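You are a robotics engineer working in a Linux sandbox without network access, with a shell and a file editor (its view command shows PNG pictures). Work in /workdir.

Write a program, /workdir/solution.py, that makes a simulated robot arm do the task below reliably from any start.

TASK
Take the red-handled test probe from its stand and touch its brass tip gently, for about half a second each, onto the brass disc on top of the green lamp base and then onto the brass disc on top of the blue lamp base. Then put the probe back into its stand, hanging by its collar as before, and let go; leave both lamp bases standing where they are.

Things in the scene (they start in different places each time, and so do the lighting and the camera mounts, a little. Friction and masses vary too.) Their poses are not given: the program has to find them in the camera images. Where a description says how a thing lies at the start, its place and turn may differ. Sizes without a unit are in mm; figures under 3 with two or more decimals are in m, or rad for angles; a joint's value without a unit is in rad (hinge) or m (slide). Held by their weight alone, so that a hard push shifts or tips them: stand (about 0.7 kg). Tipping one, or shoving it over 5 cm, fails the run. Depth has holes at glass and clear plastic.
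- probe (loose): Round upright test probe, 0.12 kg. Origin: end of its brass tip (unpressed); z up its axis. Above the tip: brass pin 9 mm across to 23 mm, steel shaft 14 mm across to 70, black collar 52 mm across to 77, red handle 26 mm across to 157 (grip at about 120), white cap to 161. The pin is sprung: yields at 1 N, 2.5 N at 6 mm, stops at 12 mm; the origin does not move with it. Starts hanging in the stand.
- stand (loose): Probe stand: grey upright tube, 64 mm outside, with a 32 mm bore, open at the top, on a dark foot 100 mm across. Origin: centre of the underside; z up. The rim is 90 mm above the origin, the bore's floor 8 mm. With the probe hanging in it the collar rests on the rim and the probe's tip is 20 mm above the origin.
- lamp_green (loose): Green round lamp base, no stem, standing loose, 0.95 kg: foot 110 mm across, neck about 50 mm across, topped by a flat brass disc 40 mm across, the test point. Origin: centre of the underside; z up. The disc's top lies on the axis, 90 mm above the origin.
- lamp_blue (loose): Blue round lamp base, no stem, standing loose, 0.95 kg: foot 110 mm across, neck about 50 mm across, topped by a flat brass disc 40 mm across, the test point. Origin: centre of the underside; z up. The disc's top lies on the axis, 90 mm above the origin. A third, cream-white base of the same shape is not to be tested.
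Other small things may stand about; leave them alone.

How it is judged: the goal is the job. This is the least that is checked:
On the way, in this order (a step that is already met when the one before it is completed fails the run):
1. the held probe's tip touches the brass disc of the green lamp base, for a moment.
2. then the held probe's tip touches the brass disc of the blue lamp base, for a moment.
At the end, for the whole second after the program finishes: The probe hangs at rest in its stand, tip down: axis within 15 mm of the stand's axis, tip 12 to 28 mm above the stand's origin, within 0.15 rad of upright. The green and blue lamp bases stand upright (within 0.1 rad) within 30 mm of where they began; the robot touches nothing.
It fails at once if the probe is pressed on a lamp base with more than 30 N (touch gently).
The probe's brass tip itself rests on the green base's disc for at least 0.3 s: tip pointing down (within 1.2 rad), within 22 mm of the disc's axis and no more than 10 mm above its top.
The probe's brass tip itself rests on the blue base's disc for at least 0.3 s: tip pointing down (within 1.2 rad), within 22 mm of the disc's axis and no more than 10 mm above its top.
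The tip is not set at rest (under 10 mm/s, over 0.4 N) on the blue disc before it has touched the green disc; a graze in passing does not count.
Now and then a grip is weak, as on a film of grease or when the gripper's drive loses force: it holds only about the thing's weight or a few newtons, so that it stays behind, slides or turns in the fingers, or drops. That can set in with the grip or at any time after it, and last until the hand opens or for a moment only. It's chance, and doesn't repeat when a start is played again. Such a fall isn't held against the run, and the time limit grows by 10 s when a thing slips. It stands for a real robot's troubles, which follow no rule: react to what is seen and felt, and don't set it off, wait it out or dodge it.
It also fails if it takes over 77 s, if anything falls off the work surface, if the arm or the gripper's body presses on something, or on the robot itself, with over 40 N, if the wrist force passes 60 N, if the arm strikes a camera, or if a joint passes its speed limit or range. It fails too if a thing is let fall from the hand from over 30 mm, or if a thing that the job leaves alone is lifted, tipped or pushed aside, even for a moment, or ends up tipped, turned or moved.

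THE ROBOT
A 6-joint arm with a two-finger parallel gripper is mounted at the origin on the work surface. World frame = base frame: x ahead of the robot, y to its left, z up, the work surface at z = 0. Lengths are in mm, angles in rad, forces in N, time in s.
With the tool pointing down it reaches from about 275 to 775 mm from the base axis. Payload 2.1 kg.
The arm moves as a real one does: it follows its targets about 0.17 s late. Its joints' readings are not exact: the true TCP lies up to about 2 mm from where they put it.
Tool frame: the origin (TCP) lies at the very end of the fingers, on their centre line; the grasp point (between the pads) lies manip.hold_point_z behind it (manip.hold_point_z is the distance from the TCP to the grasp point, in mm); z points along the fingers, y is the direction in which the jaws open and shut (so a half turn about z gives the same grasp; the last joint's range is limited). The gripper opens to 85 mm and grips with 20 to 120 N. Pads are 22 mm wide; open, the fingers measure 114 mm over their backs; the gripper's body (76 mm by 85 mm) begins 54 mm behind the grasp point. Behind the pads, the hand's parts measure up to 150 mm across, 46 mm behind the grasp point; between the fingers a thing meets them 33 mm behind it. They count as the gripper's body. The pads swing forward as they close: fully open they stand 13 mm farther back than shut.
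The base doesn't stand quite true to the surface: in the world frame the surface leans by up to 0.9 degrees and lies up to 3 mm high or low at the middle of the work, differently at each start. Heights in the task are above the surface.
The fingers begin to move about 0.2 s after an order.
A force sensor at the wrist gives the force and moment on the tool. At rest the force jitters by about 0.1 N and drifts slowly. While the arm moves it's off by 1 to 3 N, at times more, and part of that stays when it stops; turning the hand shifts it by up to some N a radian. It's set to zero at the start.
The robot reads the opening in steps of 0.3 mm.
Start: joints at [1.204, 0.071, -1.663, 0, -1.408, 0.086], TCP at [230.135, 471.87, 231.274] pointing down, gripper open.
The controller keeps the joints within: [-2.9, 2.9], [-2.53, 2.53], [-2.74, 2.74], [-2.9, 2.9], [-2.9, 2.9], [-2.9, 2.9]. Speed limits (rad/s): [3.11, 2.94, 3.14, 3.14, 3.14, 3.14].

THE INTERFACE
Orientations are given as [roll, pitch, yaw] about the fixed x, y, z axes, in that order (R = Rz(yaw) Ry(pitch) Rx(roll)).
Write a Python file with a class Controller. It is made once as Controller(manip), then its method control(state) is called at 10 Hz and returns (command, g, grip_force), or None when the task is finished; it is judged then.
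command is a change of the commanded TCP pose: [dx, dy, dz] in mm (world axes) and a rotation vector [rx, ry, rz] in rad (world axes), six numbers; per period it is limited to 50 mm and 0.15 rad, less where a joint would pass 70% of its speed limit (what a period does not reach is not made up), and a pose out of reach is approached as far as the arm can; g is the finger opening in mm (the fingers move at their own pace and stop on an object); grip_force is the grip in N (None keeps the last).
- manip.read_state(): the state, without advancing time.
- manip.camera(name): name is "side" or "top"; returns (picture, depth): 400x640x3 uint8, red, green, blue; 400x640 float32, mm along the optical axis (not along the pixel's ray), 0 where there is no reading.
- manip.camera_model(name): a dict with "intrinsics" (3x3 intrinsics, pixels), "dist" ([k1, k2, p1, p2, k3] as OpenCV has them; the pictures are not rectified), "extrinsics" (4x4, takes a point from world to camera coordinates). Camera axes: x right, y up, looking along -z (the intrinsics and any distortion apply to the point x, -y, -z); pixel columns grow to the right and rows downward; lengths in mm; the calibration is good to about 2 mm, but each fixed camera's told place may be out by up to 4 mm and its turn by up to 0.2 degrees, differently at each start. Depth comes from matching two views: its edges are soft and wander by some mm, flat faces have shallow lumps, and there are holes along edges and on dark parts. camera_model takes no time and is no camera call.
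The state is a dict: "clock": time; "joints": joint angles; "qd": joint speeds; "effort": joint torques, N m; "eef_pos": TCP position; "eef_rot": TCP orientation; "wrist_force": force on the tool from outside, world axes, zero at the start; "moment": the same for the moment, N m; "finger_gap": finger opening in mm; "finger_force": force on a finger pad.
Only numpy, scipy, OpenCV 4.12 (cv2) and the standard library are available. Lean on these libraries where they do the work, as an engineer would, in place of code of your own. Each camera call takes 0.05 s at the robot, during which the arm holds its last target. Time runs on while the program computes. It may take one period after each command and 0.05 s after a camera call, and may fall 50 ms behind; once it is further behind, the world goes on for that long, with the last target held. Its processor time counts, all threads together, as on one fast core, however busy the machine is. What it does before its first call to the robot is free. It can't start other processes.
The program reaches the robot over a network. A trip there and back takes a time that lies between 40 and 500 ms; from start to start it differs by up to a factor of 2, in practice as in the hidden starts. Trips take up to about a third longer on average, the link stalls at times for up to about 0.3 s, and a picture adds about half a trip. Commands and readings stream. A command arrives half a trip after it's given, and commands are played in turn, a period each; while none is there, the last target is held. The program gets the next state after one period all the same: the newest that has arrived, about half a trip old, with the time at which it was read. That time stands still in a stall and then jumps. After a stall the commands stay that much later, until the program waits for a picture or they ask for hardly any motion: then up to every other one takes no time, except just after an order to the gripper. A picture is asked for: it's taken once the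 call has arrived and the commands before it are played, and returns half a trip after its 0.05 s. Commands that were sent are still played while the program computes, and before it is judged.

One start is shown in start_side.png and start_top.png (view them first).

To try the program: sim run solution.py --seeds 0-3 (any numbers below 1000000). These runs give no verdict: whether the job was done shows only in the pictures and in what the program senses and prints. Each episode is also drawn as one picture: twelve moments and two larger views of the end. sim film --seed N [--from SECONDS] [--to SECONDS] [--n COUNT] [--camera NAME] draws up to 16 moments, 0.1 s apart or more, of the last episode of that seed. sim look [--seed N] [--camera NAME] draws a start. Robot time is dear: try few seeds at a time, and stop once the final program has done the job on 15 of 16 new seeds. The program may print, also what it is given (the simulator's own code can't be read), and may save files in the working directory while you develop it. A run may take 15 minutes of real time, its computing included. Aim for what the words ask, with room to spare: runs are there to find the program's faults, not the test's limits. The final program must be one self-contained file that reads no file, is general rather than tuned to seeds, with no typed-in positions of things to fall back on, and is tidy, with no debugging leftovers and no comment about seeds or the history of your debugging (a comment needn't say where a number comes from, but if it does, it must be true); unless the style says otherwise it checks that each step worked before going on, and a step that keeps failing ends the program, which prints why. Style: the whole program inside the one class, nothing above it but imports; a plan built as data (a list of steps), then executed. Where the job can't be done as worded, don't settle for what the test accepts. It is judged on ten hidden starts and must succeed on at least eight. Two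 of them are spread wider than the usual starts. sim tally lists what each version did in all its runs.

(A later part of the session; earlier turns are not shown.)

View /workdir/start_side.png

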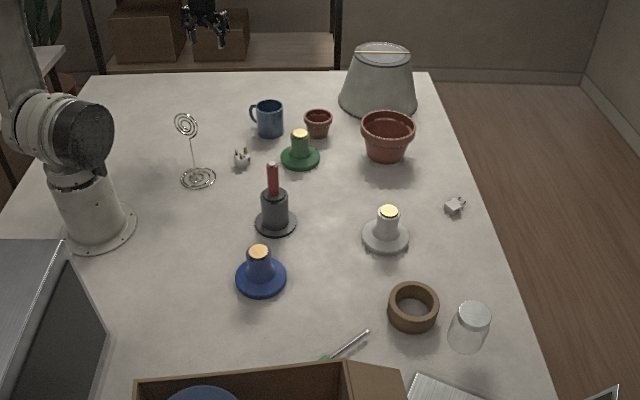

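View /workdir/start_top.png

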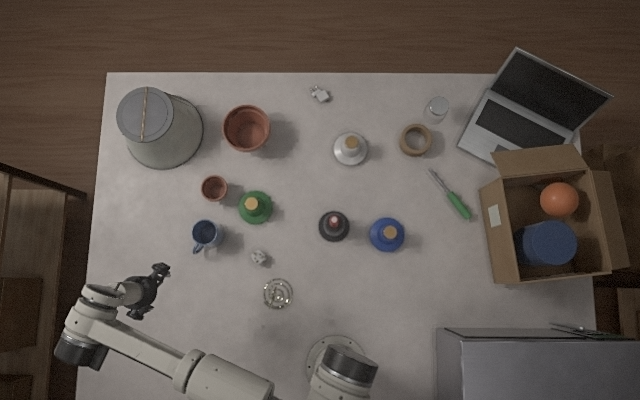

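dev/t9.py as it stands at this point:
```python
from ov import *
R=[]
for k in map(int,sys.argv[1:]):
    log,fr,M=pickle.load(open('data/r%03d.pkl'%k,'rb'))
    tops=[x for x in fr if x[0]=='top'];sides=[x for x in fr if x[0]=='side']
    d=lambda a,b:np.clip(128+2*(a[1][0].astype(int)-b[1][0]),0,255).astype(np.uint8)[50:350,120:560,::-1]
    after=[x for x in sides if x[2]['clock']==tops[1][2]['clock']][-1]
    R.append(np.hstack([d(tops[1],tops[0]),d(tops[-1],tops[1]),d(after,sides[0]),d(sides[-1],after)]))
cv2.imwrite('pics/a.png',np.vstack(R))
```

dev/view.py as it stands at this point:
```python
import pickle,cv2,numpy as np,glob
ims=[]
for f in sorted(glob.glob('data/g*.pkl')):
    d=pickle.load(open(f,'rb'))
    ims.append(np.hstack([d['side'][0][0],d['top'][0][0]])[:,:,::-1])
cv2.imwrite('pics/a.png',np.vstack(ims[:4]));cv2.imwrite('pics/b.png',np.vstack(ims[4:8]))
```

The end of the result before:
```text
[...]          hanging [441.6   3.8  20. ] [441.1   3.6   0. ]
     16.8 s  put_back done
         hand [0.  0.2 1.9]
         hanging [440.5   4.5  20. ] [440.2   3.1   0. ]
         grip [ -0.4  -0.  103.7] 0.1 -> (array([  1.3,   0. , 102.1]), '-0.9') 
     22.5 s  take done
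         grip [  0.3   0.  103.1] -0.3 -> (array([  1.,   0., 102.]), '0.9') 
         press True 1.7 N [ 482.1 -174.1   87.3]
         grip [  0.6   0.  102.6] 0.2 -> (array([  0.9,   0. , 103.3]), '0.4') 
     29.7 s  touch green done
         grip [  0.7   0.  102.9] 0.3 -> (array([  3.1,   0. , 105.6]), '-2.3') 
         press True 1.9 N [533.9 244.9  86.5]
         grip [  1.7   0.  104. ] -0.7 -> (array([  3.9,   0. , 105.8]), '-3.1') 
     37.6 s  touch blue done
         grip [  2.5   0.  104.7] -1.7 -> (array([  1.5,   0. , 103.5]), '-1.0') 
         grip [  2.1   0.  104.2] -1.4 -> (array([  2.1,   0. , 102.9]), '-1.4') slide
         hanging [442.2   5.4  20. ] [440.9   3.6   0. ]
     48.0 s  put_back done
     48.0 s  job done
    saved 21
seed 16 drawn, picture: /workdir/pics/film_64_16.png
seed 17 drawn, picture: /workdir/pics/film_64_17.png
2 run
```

```bash
cd /workdir; md5sum solution.py; sim run solution.py --seeds 300-307 | grep -v "drawn\|printed\|survey done"
```

```text
55a5b5e69183ff59bd908711da9bfab1  solution.py
seed 300: ran (33.05 s, 0.42 s of it while the program computed)
  peaks (forces smoothed over 0.04 s; joint_speed as a share of its limit): {'wrist_N': 10.33, 'joint_speed': 0.25}
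      8.2 s  take done
     14.9 s  touch green done
     22.1 s  touch blue done
     31.5 s  put_back done
     31.5 s  job done
seed 301: ran (33.84 s, 0.41 s of it while the program computed)
  peaks (forces smoothed over 0.04 s; joint_speed as a share of its limit): {'wrist_N': 10.48, 'joint_speed': 0.24}
      7.6 s  take done
     14.6 s  touch green done
     22.2 s  touch blue done
     32.1 s  put_back done
     32.1 s  job done
seed 302: ran (33.94 s, 0.38 s of it while the program computed)
  peaks (forces smoothed over 0.04 s; joint_speed as a share of its limit): {'wrist_N': 10.59, 'joint_speed': 0.24}
      7.8 s  take done
     15.0 s  touch green done
     22.6 s  touch blue done
     32.3 s  put_back done
     32.3 s  job done
seed 303: ran (33.98 s, 0.47 s of it while the program computed)
  peaks (forces smoothed over 0.04 s; joint_speed as a share of its limit): {'wrist_N': 10.68, 'joint_speed': 0.29}
      7.8 s  take done
     15.1 s  touch green done
     22.7 s  touch blue done
     32.4 s  put_back done
     32.4 s  job done
seed 304: ran (35.32 s, 0.37 s of it while the program computed)
  peaks (forces smoothed over 0.04 s; joint_speed as a share of its limit): {'wrist_N': 10.76, 'joint_speed': 0.28}
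      8.1 s  take done
     15.2 s  touch green done
     23.6 s  touch blue done
     33.7 s  put_back done
     33.7 s  job done
seed 305: ran (35.1 s, 0.49 s of it while the program computed)
  peaks (forces smoothed over 0.04 s; joint_speed as a share of its limit): {'wrist_N': 10.57, 'joint_speed': 0.24}
      7.6 s  take done
     15.9 s  touch green done
     23.2 s  touch blue done
     33.5 s  put_back done
     33.5 s  job done
seed 306: ran (35.69 s, 0.48 s of it while the program computed)
  peaks (forces smoothed over 0.04 s; joint_speed as a share of its limit): {'wrist_N': 11.04, 'joint_speed': 0.28}
      7.9 s  take done
     15.4 s  touch green done
     23.6 s  touch blue done
     34.0 s  put_back done
     34.0 s  job done
seed 307: ran (32.49 s, 0.5 s of it while the program computed)
  peaks (forces smoothed over 0.04 s; joint_speed as a share of its limit): {'wrist_N': 10.99, 'joint_speed': 0.25}
      7.6 s  take done
     14.3 s  touch green done
     21.5 s  touch blue done
     30.9 s  put_back done
     30.9 s  job done
8 run
```

```bash
cd /workdir; sim run solution.py --seeds 308-315 | grep -v "drawn\|printed\|survey done"; sim tally | tail -7
cat > dev/ends.py <<'E'
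import cv2,glob,numpy as np
T=[]
for s in range(300,316):
    im=cv2.imread(sorted(glob.glob('pics/film_*_%d.png'%s))[-1])[700:1100,700:1130].copy();cv2.putText(im,str(s),(5,20),0,.7,(0,255,255));T.append(im)
cv2.imwrite('pics/a.png',np.vstack([np.hstack(T[i:i+4]) for i in range(0,16,4)]))
E
python3 dev/ends.py
```

View /workdir/pics/a.png

```text
seed 308: ran (40.34 s, 0.53 s of it while the program computed)
  peaks (forces smoothed over 0.04 s; joint_speed as a share of its limit): {'wrist_N': 10.62, 'joint_speed': 0.24}
      6.6 s  take failed: the fingers have lost their force
      9.8 s  put_back done
     14.9 s  take done
     22.0 s  touch green done
     29.1 s  touch blue done
     38.8 s  put_back done
     38.8 s  job done
seed 309: ran (33.87 s, 0.66 s of it while the program computed)
  peaks (forces smoothed over 0.04 s; joint_speed as a share of its limit): {'wrist_N': 10.89, 'joint_speed': 0.26}
      7.5 s  take done
     14.9 s  touch green done
     22.5 s  touch blue done
     32.3 s  put_back done
     32.3 s  job done
seed 310: ran (33.52 s, 0.51 s of it while the program computed)
  peaks (forces smoothed over 0.04 s; joint_speed as a share of its limit): {'wrist_N': 11.09, 'joint_speed': 0.23}
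      7.0 s  take done
     14.5 s  touch green done
     22.4 s  touch blue done
     32.0 s  put_back done
     32.0 s  job done
seed 311: ran (34.22 s, 0.58 s of it while the program computed)
  peaks (forces smoothed over 0.04 s; joint_speed as a share of its limit): {'wrist_N': 10.52, 'joint_speed': 0.23}
      7.5 s  take done
     15.0 s  touch green done
     22.8 s  touch blue done
     32.6 s  put_back done
     32.6 s  job done
seed 312: ran (45.97 s, 0.35 s of it while the program computed)
  peaks (forces smoothed over 0.04 s; joint_speed as a share of its limit): {'wrist_N': 10.56, 'joint_speed': 0.26}
      6.5 s  take failed: the fingers have lost their force
      9.5 s  put_back done
     13.9 s  take failed: the fingers have lost their force
     14.3 s  put_back failed: the probe has left the fingers
     15.0 s  retrieve done
     20.5 s  take done
     27.5 s  touch green done
     34.8 s  touch blue done
     44.3 s  put_back done
     44.3 s  job done
seed 313: ran (33.22 s, 0.39 s of it while the program computed)
  peaks (forces smoothed over 0.04 s; joint_speed as a share of its limit): {'wrist_N': 10.66, 'joint_speed': 0.25}
      7.4 s  take done
     14.6 s  touch green done
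     21.8 s  touch blue done
     31.6 s  put_back done
     31.6 s  job done
seed 314: ran (33.02 s, 0.5 s of it while the program computed)
  peaks (forces smoothed over 0.04 s; joint_speed as a share of its limit): {'wrist_N': 10.56, 'joint_speed': 0.27}
      7.8 s  take done
     14.9 s  touch green done
     21.8 s  touch blue done
     31.4 s  put_back done
     31.4 s  job done
seed 315: ran (34.37 s, 0.52 s of it while the program computed)
  peaks (forces smoothed over 0.04 s; joint_speed as a share of its limit): {'wrist_N': 10.91, 'joint_speed': 0.23}
      7.8 s  take done
     14.7 s  touch green done
     22.7 s  touch blue done
     32.8 s  put_back done
     32.8 s  job done
8 run
version 7, dev/grab.py: 21 runs, on seeds 10,100-119; peak wrist force 0 N, highest fall 0 mm, largest shift of a thing to be left alone 0 mm
version 8, dev/wrapped.py: 4 runs, on seeds 10-13; peak wrist force 16 N, highest fall 115 mm, largest shift of a thing to be left alone 2 mm
version 9, dev/wrapped.py: 4 runs, on seeds 10,12,14-15; peak wrist force 14 N, highest fall 321 mm, largest shift of a thing to be left alone 7 mm
version 10, solution.py: 6 runs, on seeds 200-205; peak wrist force 12 N, highest fall 1 mm, largest shift of a thing to be left alone 0 mm
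version 11, dev/wrapped.py: 2 runs, on seeds 16-17; peak wrist force 14 N, highest fall 62 mm, largest shift of a thing to be left alone 14 mm
version 12, dev/wrapped.py: 2 runs, on seeds 16-17; peak wrist force 11 N, highest fall 0 mm, largest shift of a thing to be left alone 0 mm
version 13, solution.py as it stands: 16 runs, on seeds 300-315; peak wrist force 11 N, highest fall 44 mm, largest shift of a thing to be left alone 0 mm
```

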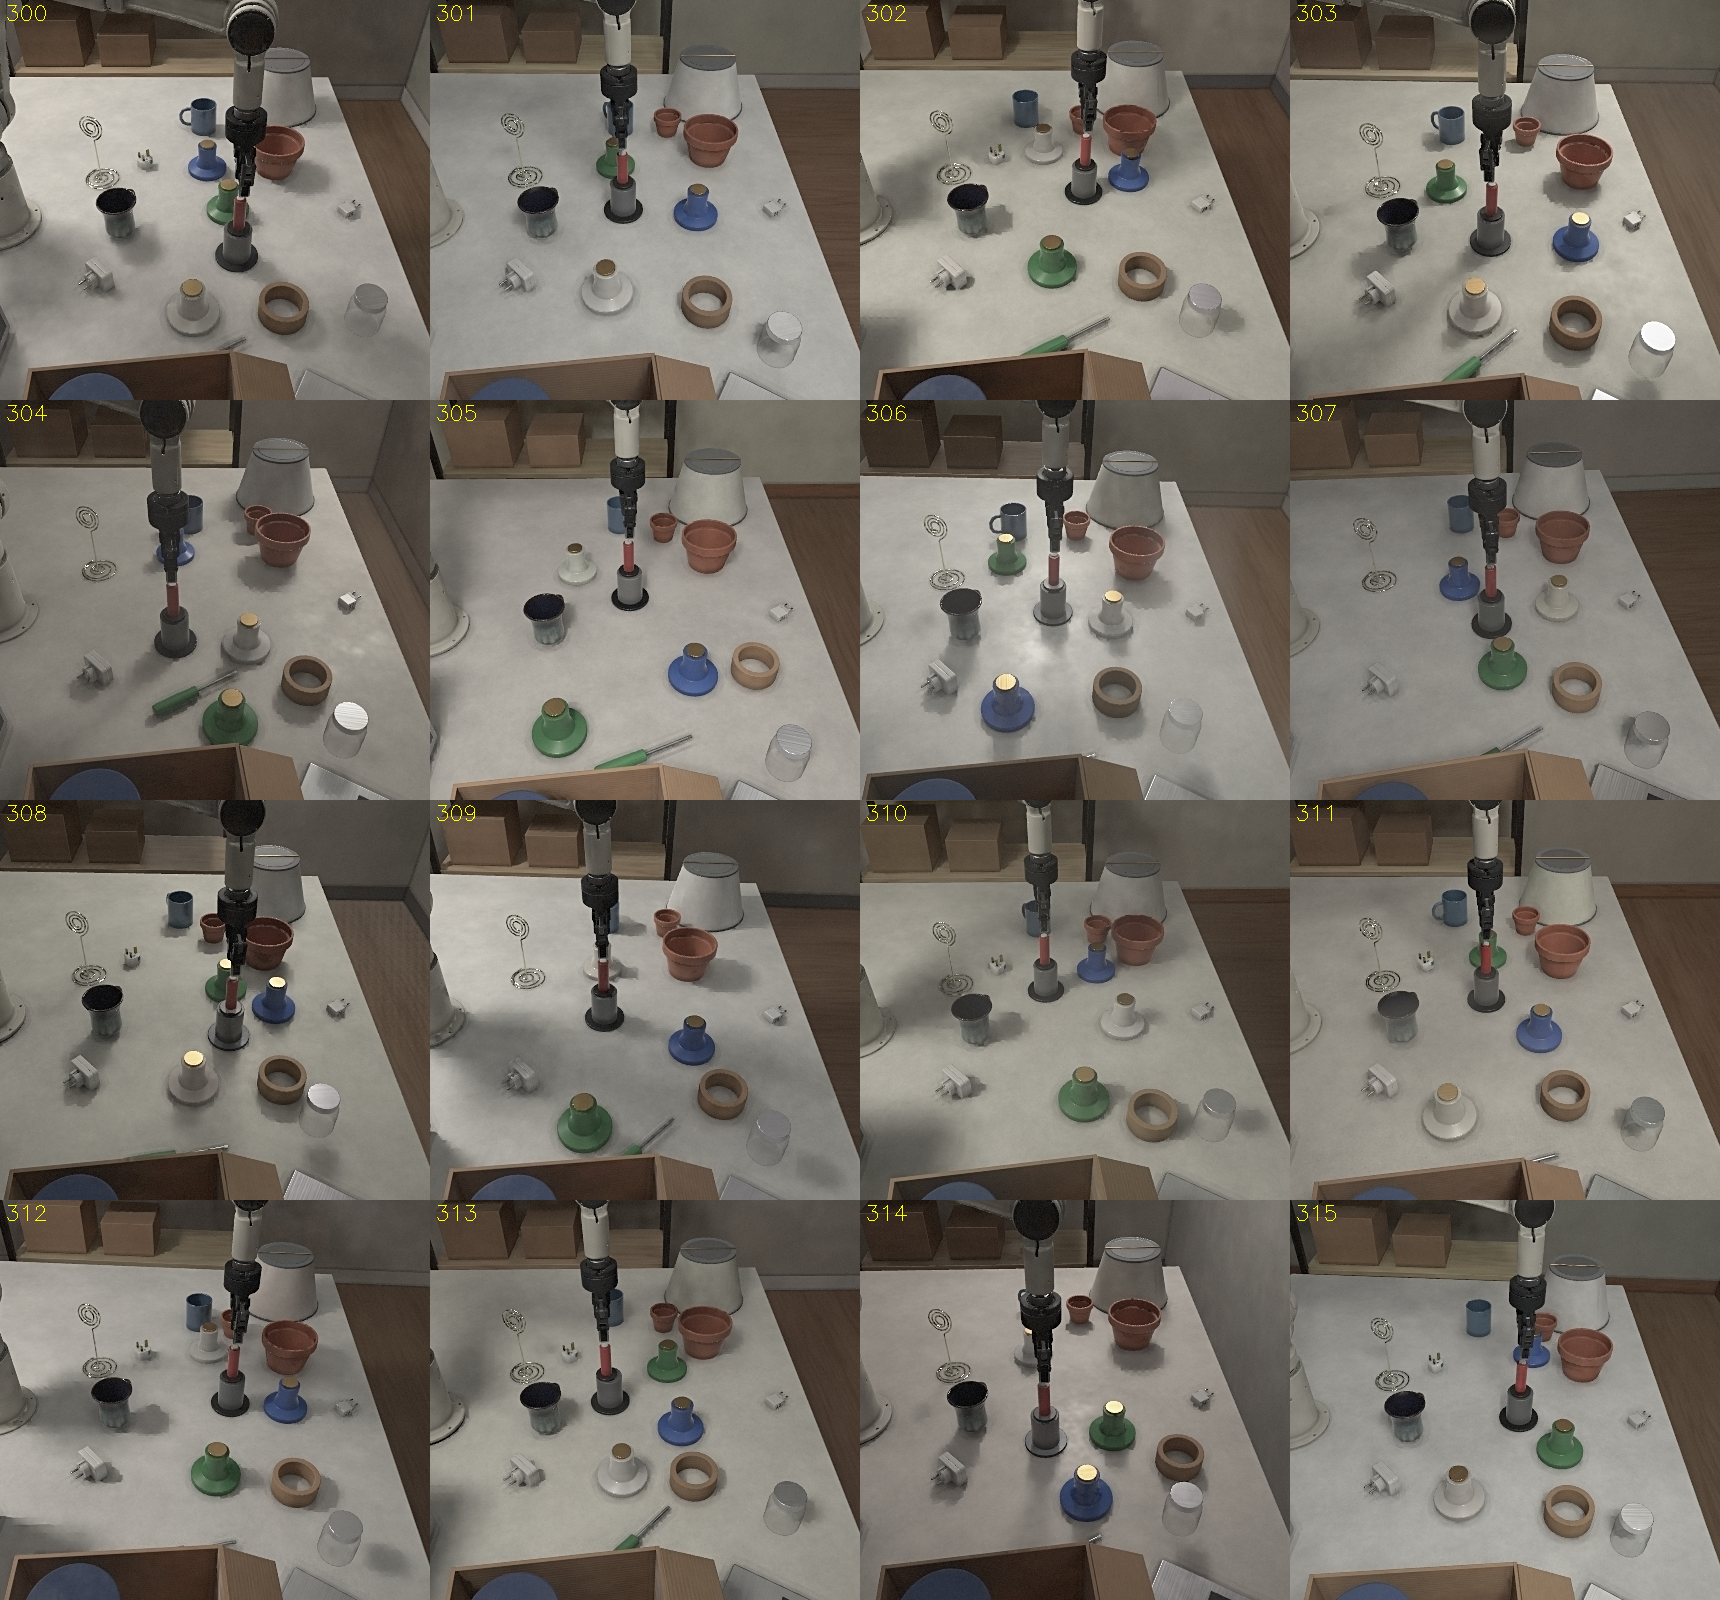

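```bash
cd /workdir; python3 dev/t9.py 18 19; cp pics/a.png pics/diff.png; sim film --seed 312 --from 13.2 --to 14.7 --n 16; sim film --seed 308 --from 5.8 --to 9.6 --n 16; sim film --seed 305 --from 13.6 --to 15.1 --n 16; md5sum solution.py
```

View /workdir/pics/diff.png

```text
picture: /workdir/pics/part_1_312.png
picture: /workdir/pics/part_2_308.png
picture: /workdir/pics/part_3_305.png
55a5b5e69183ff59bd908711da9bfab1  solution.py
```

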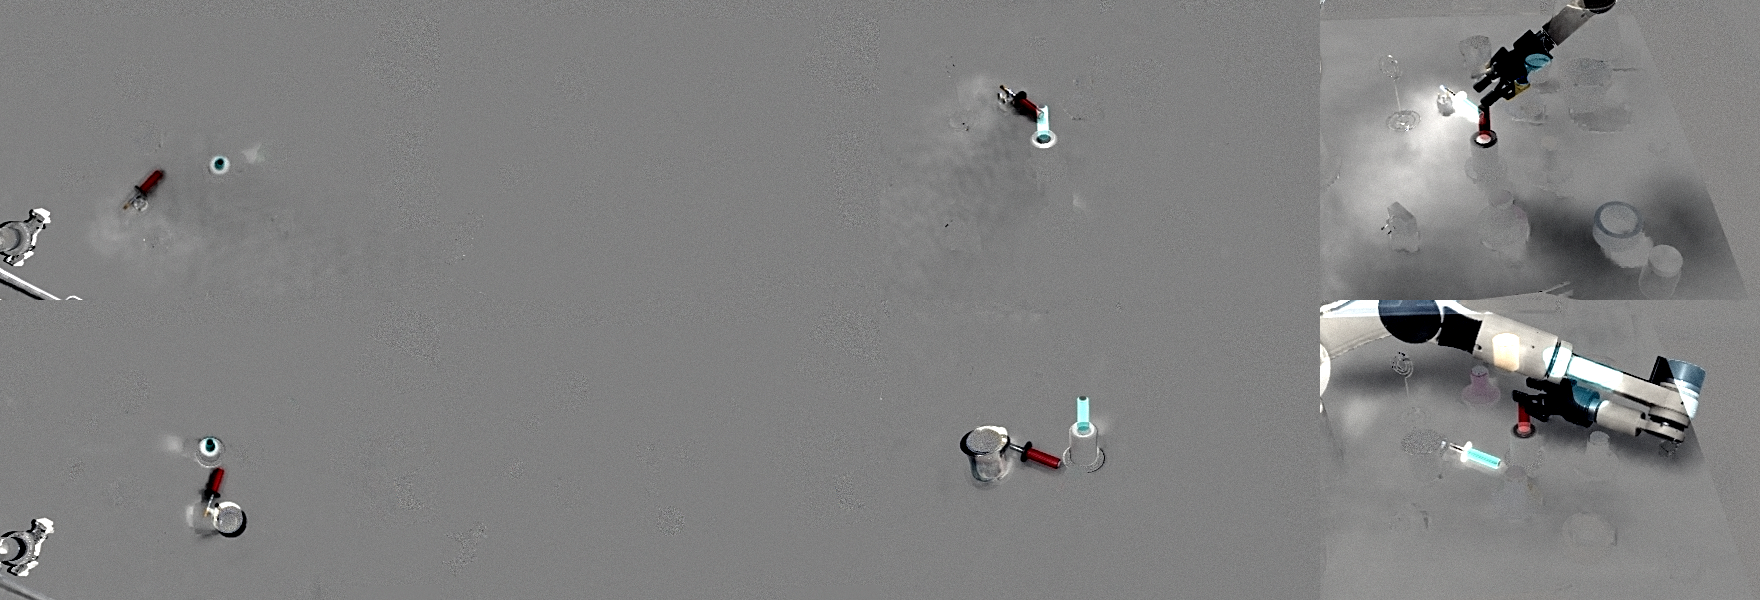

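View /workdir/pics/part_1_312.png

View /workdir/pics/part_2_308.png

View /workdir/pics/part_3_305.png

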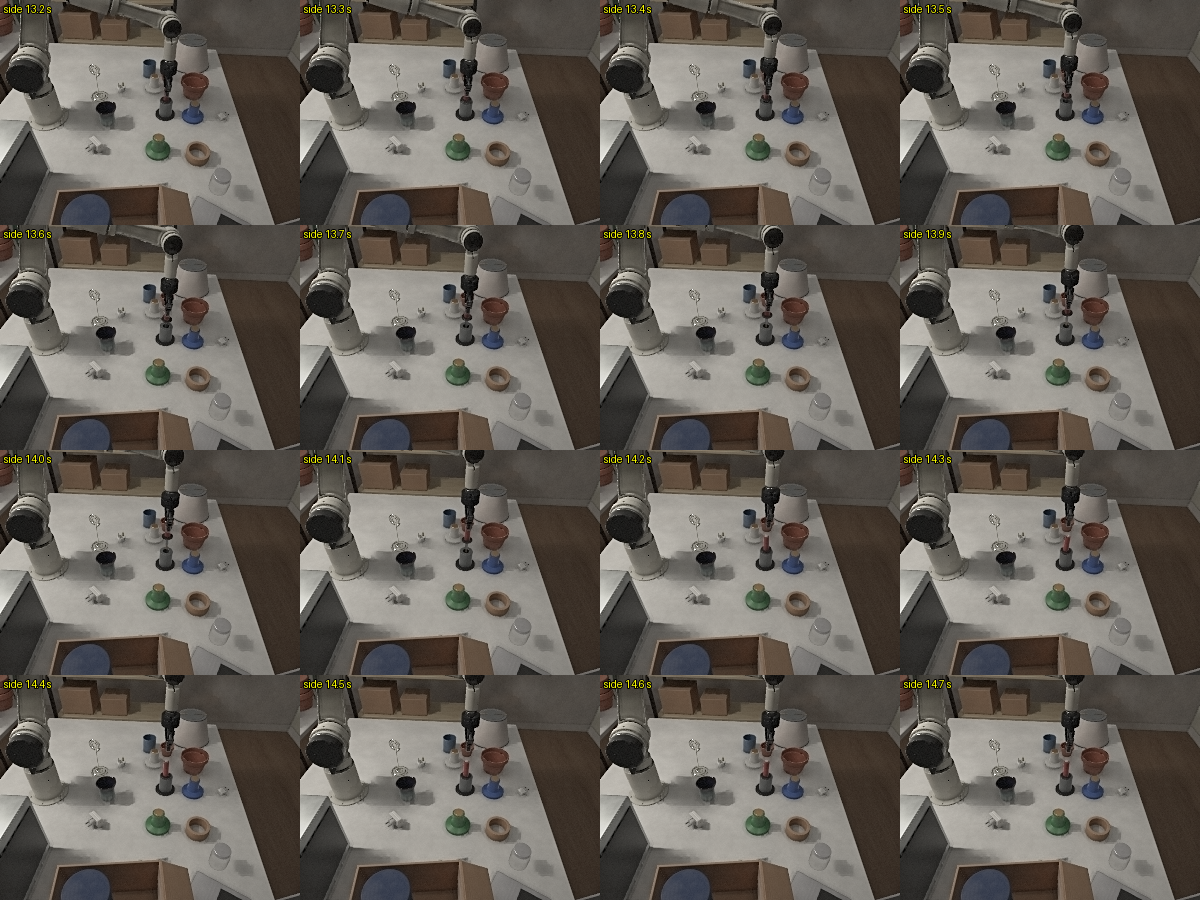

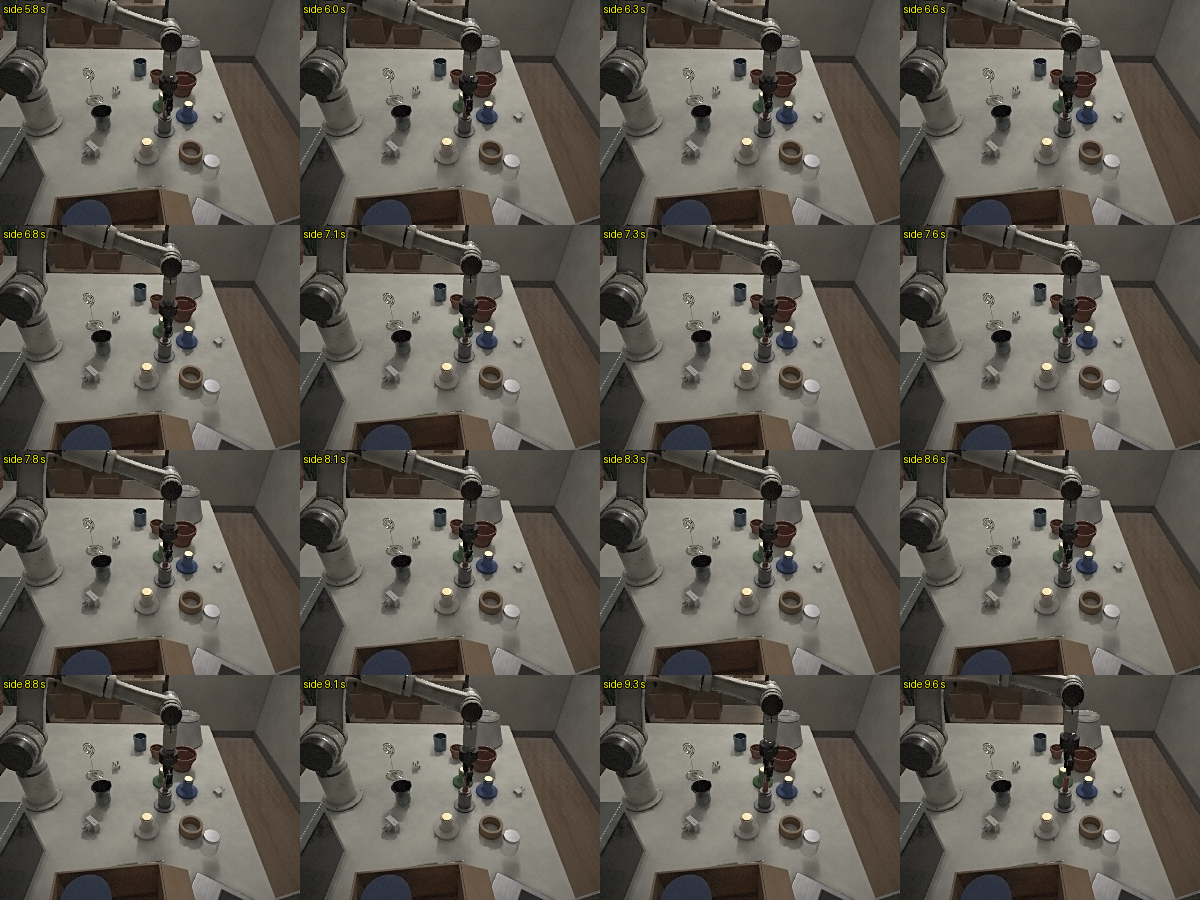

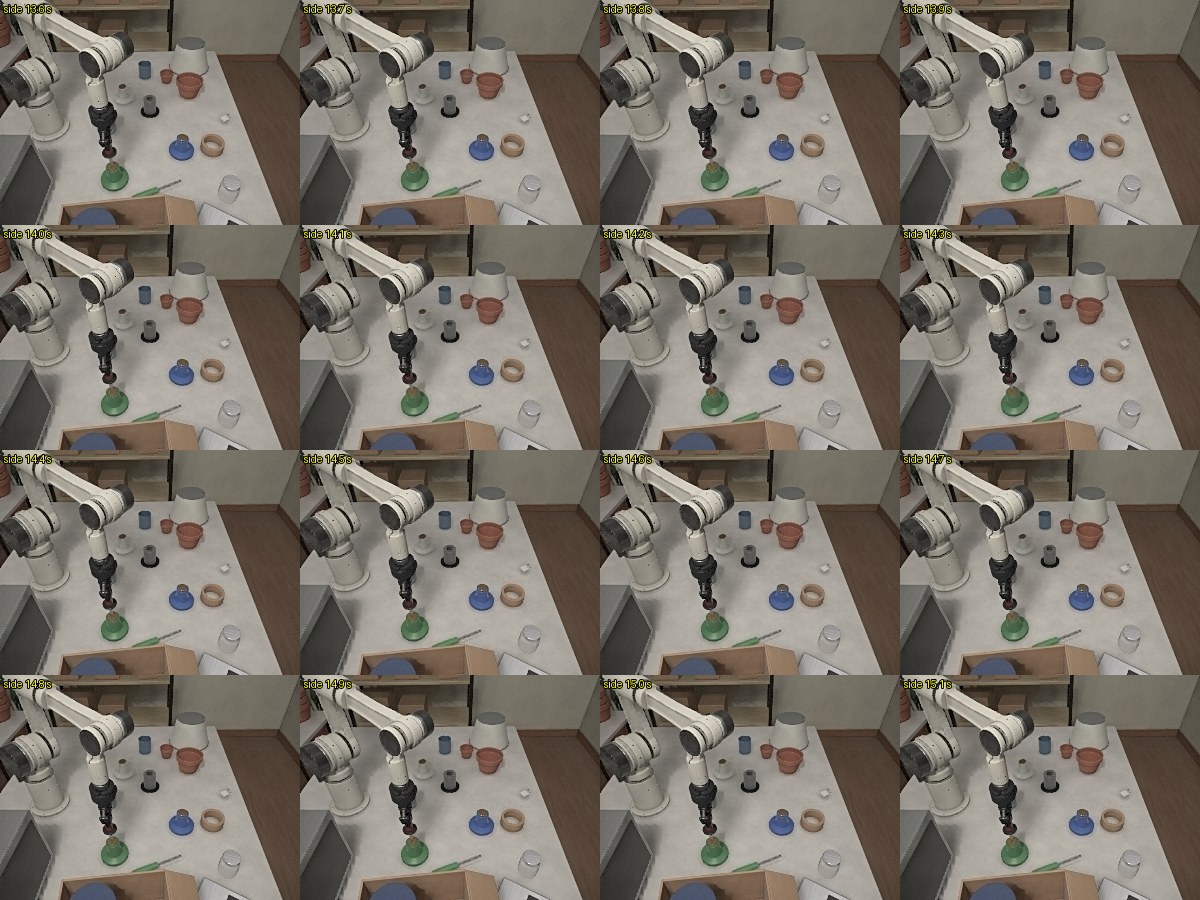

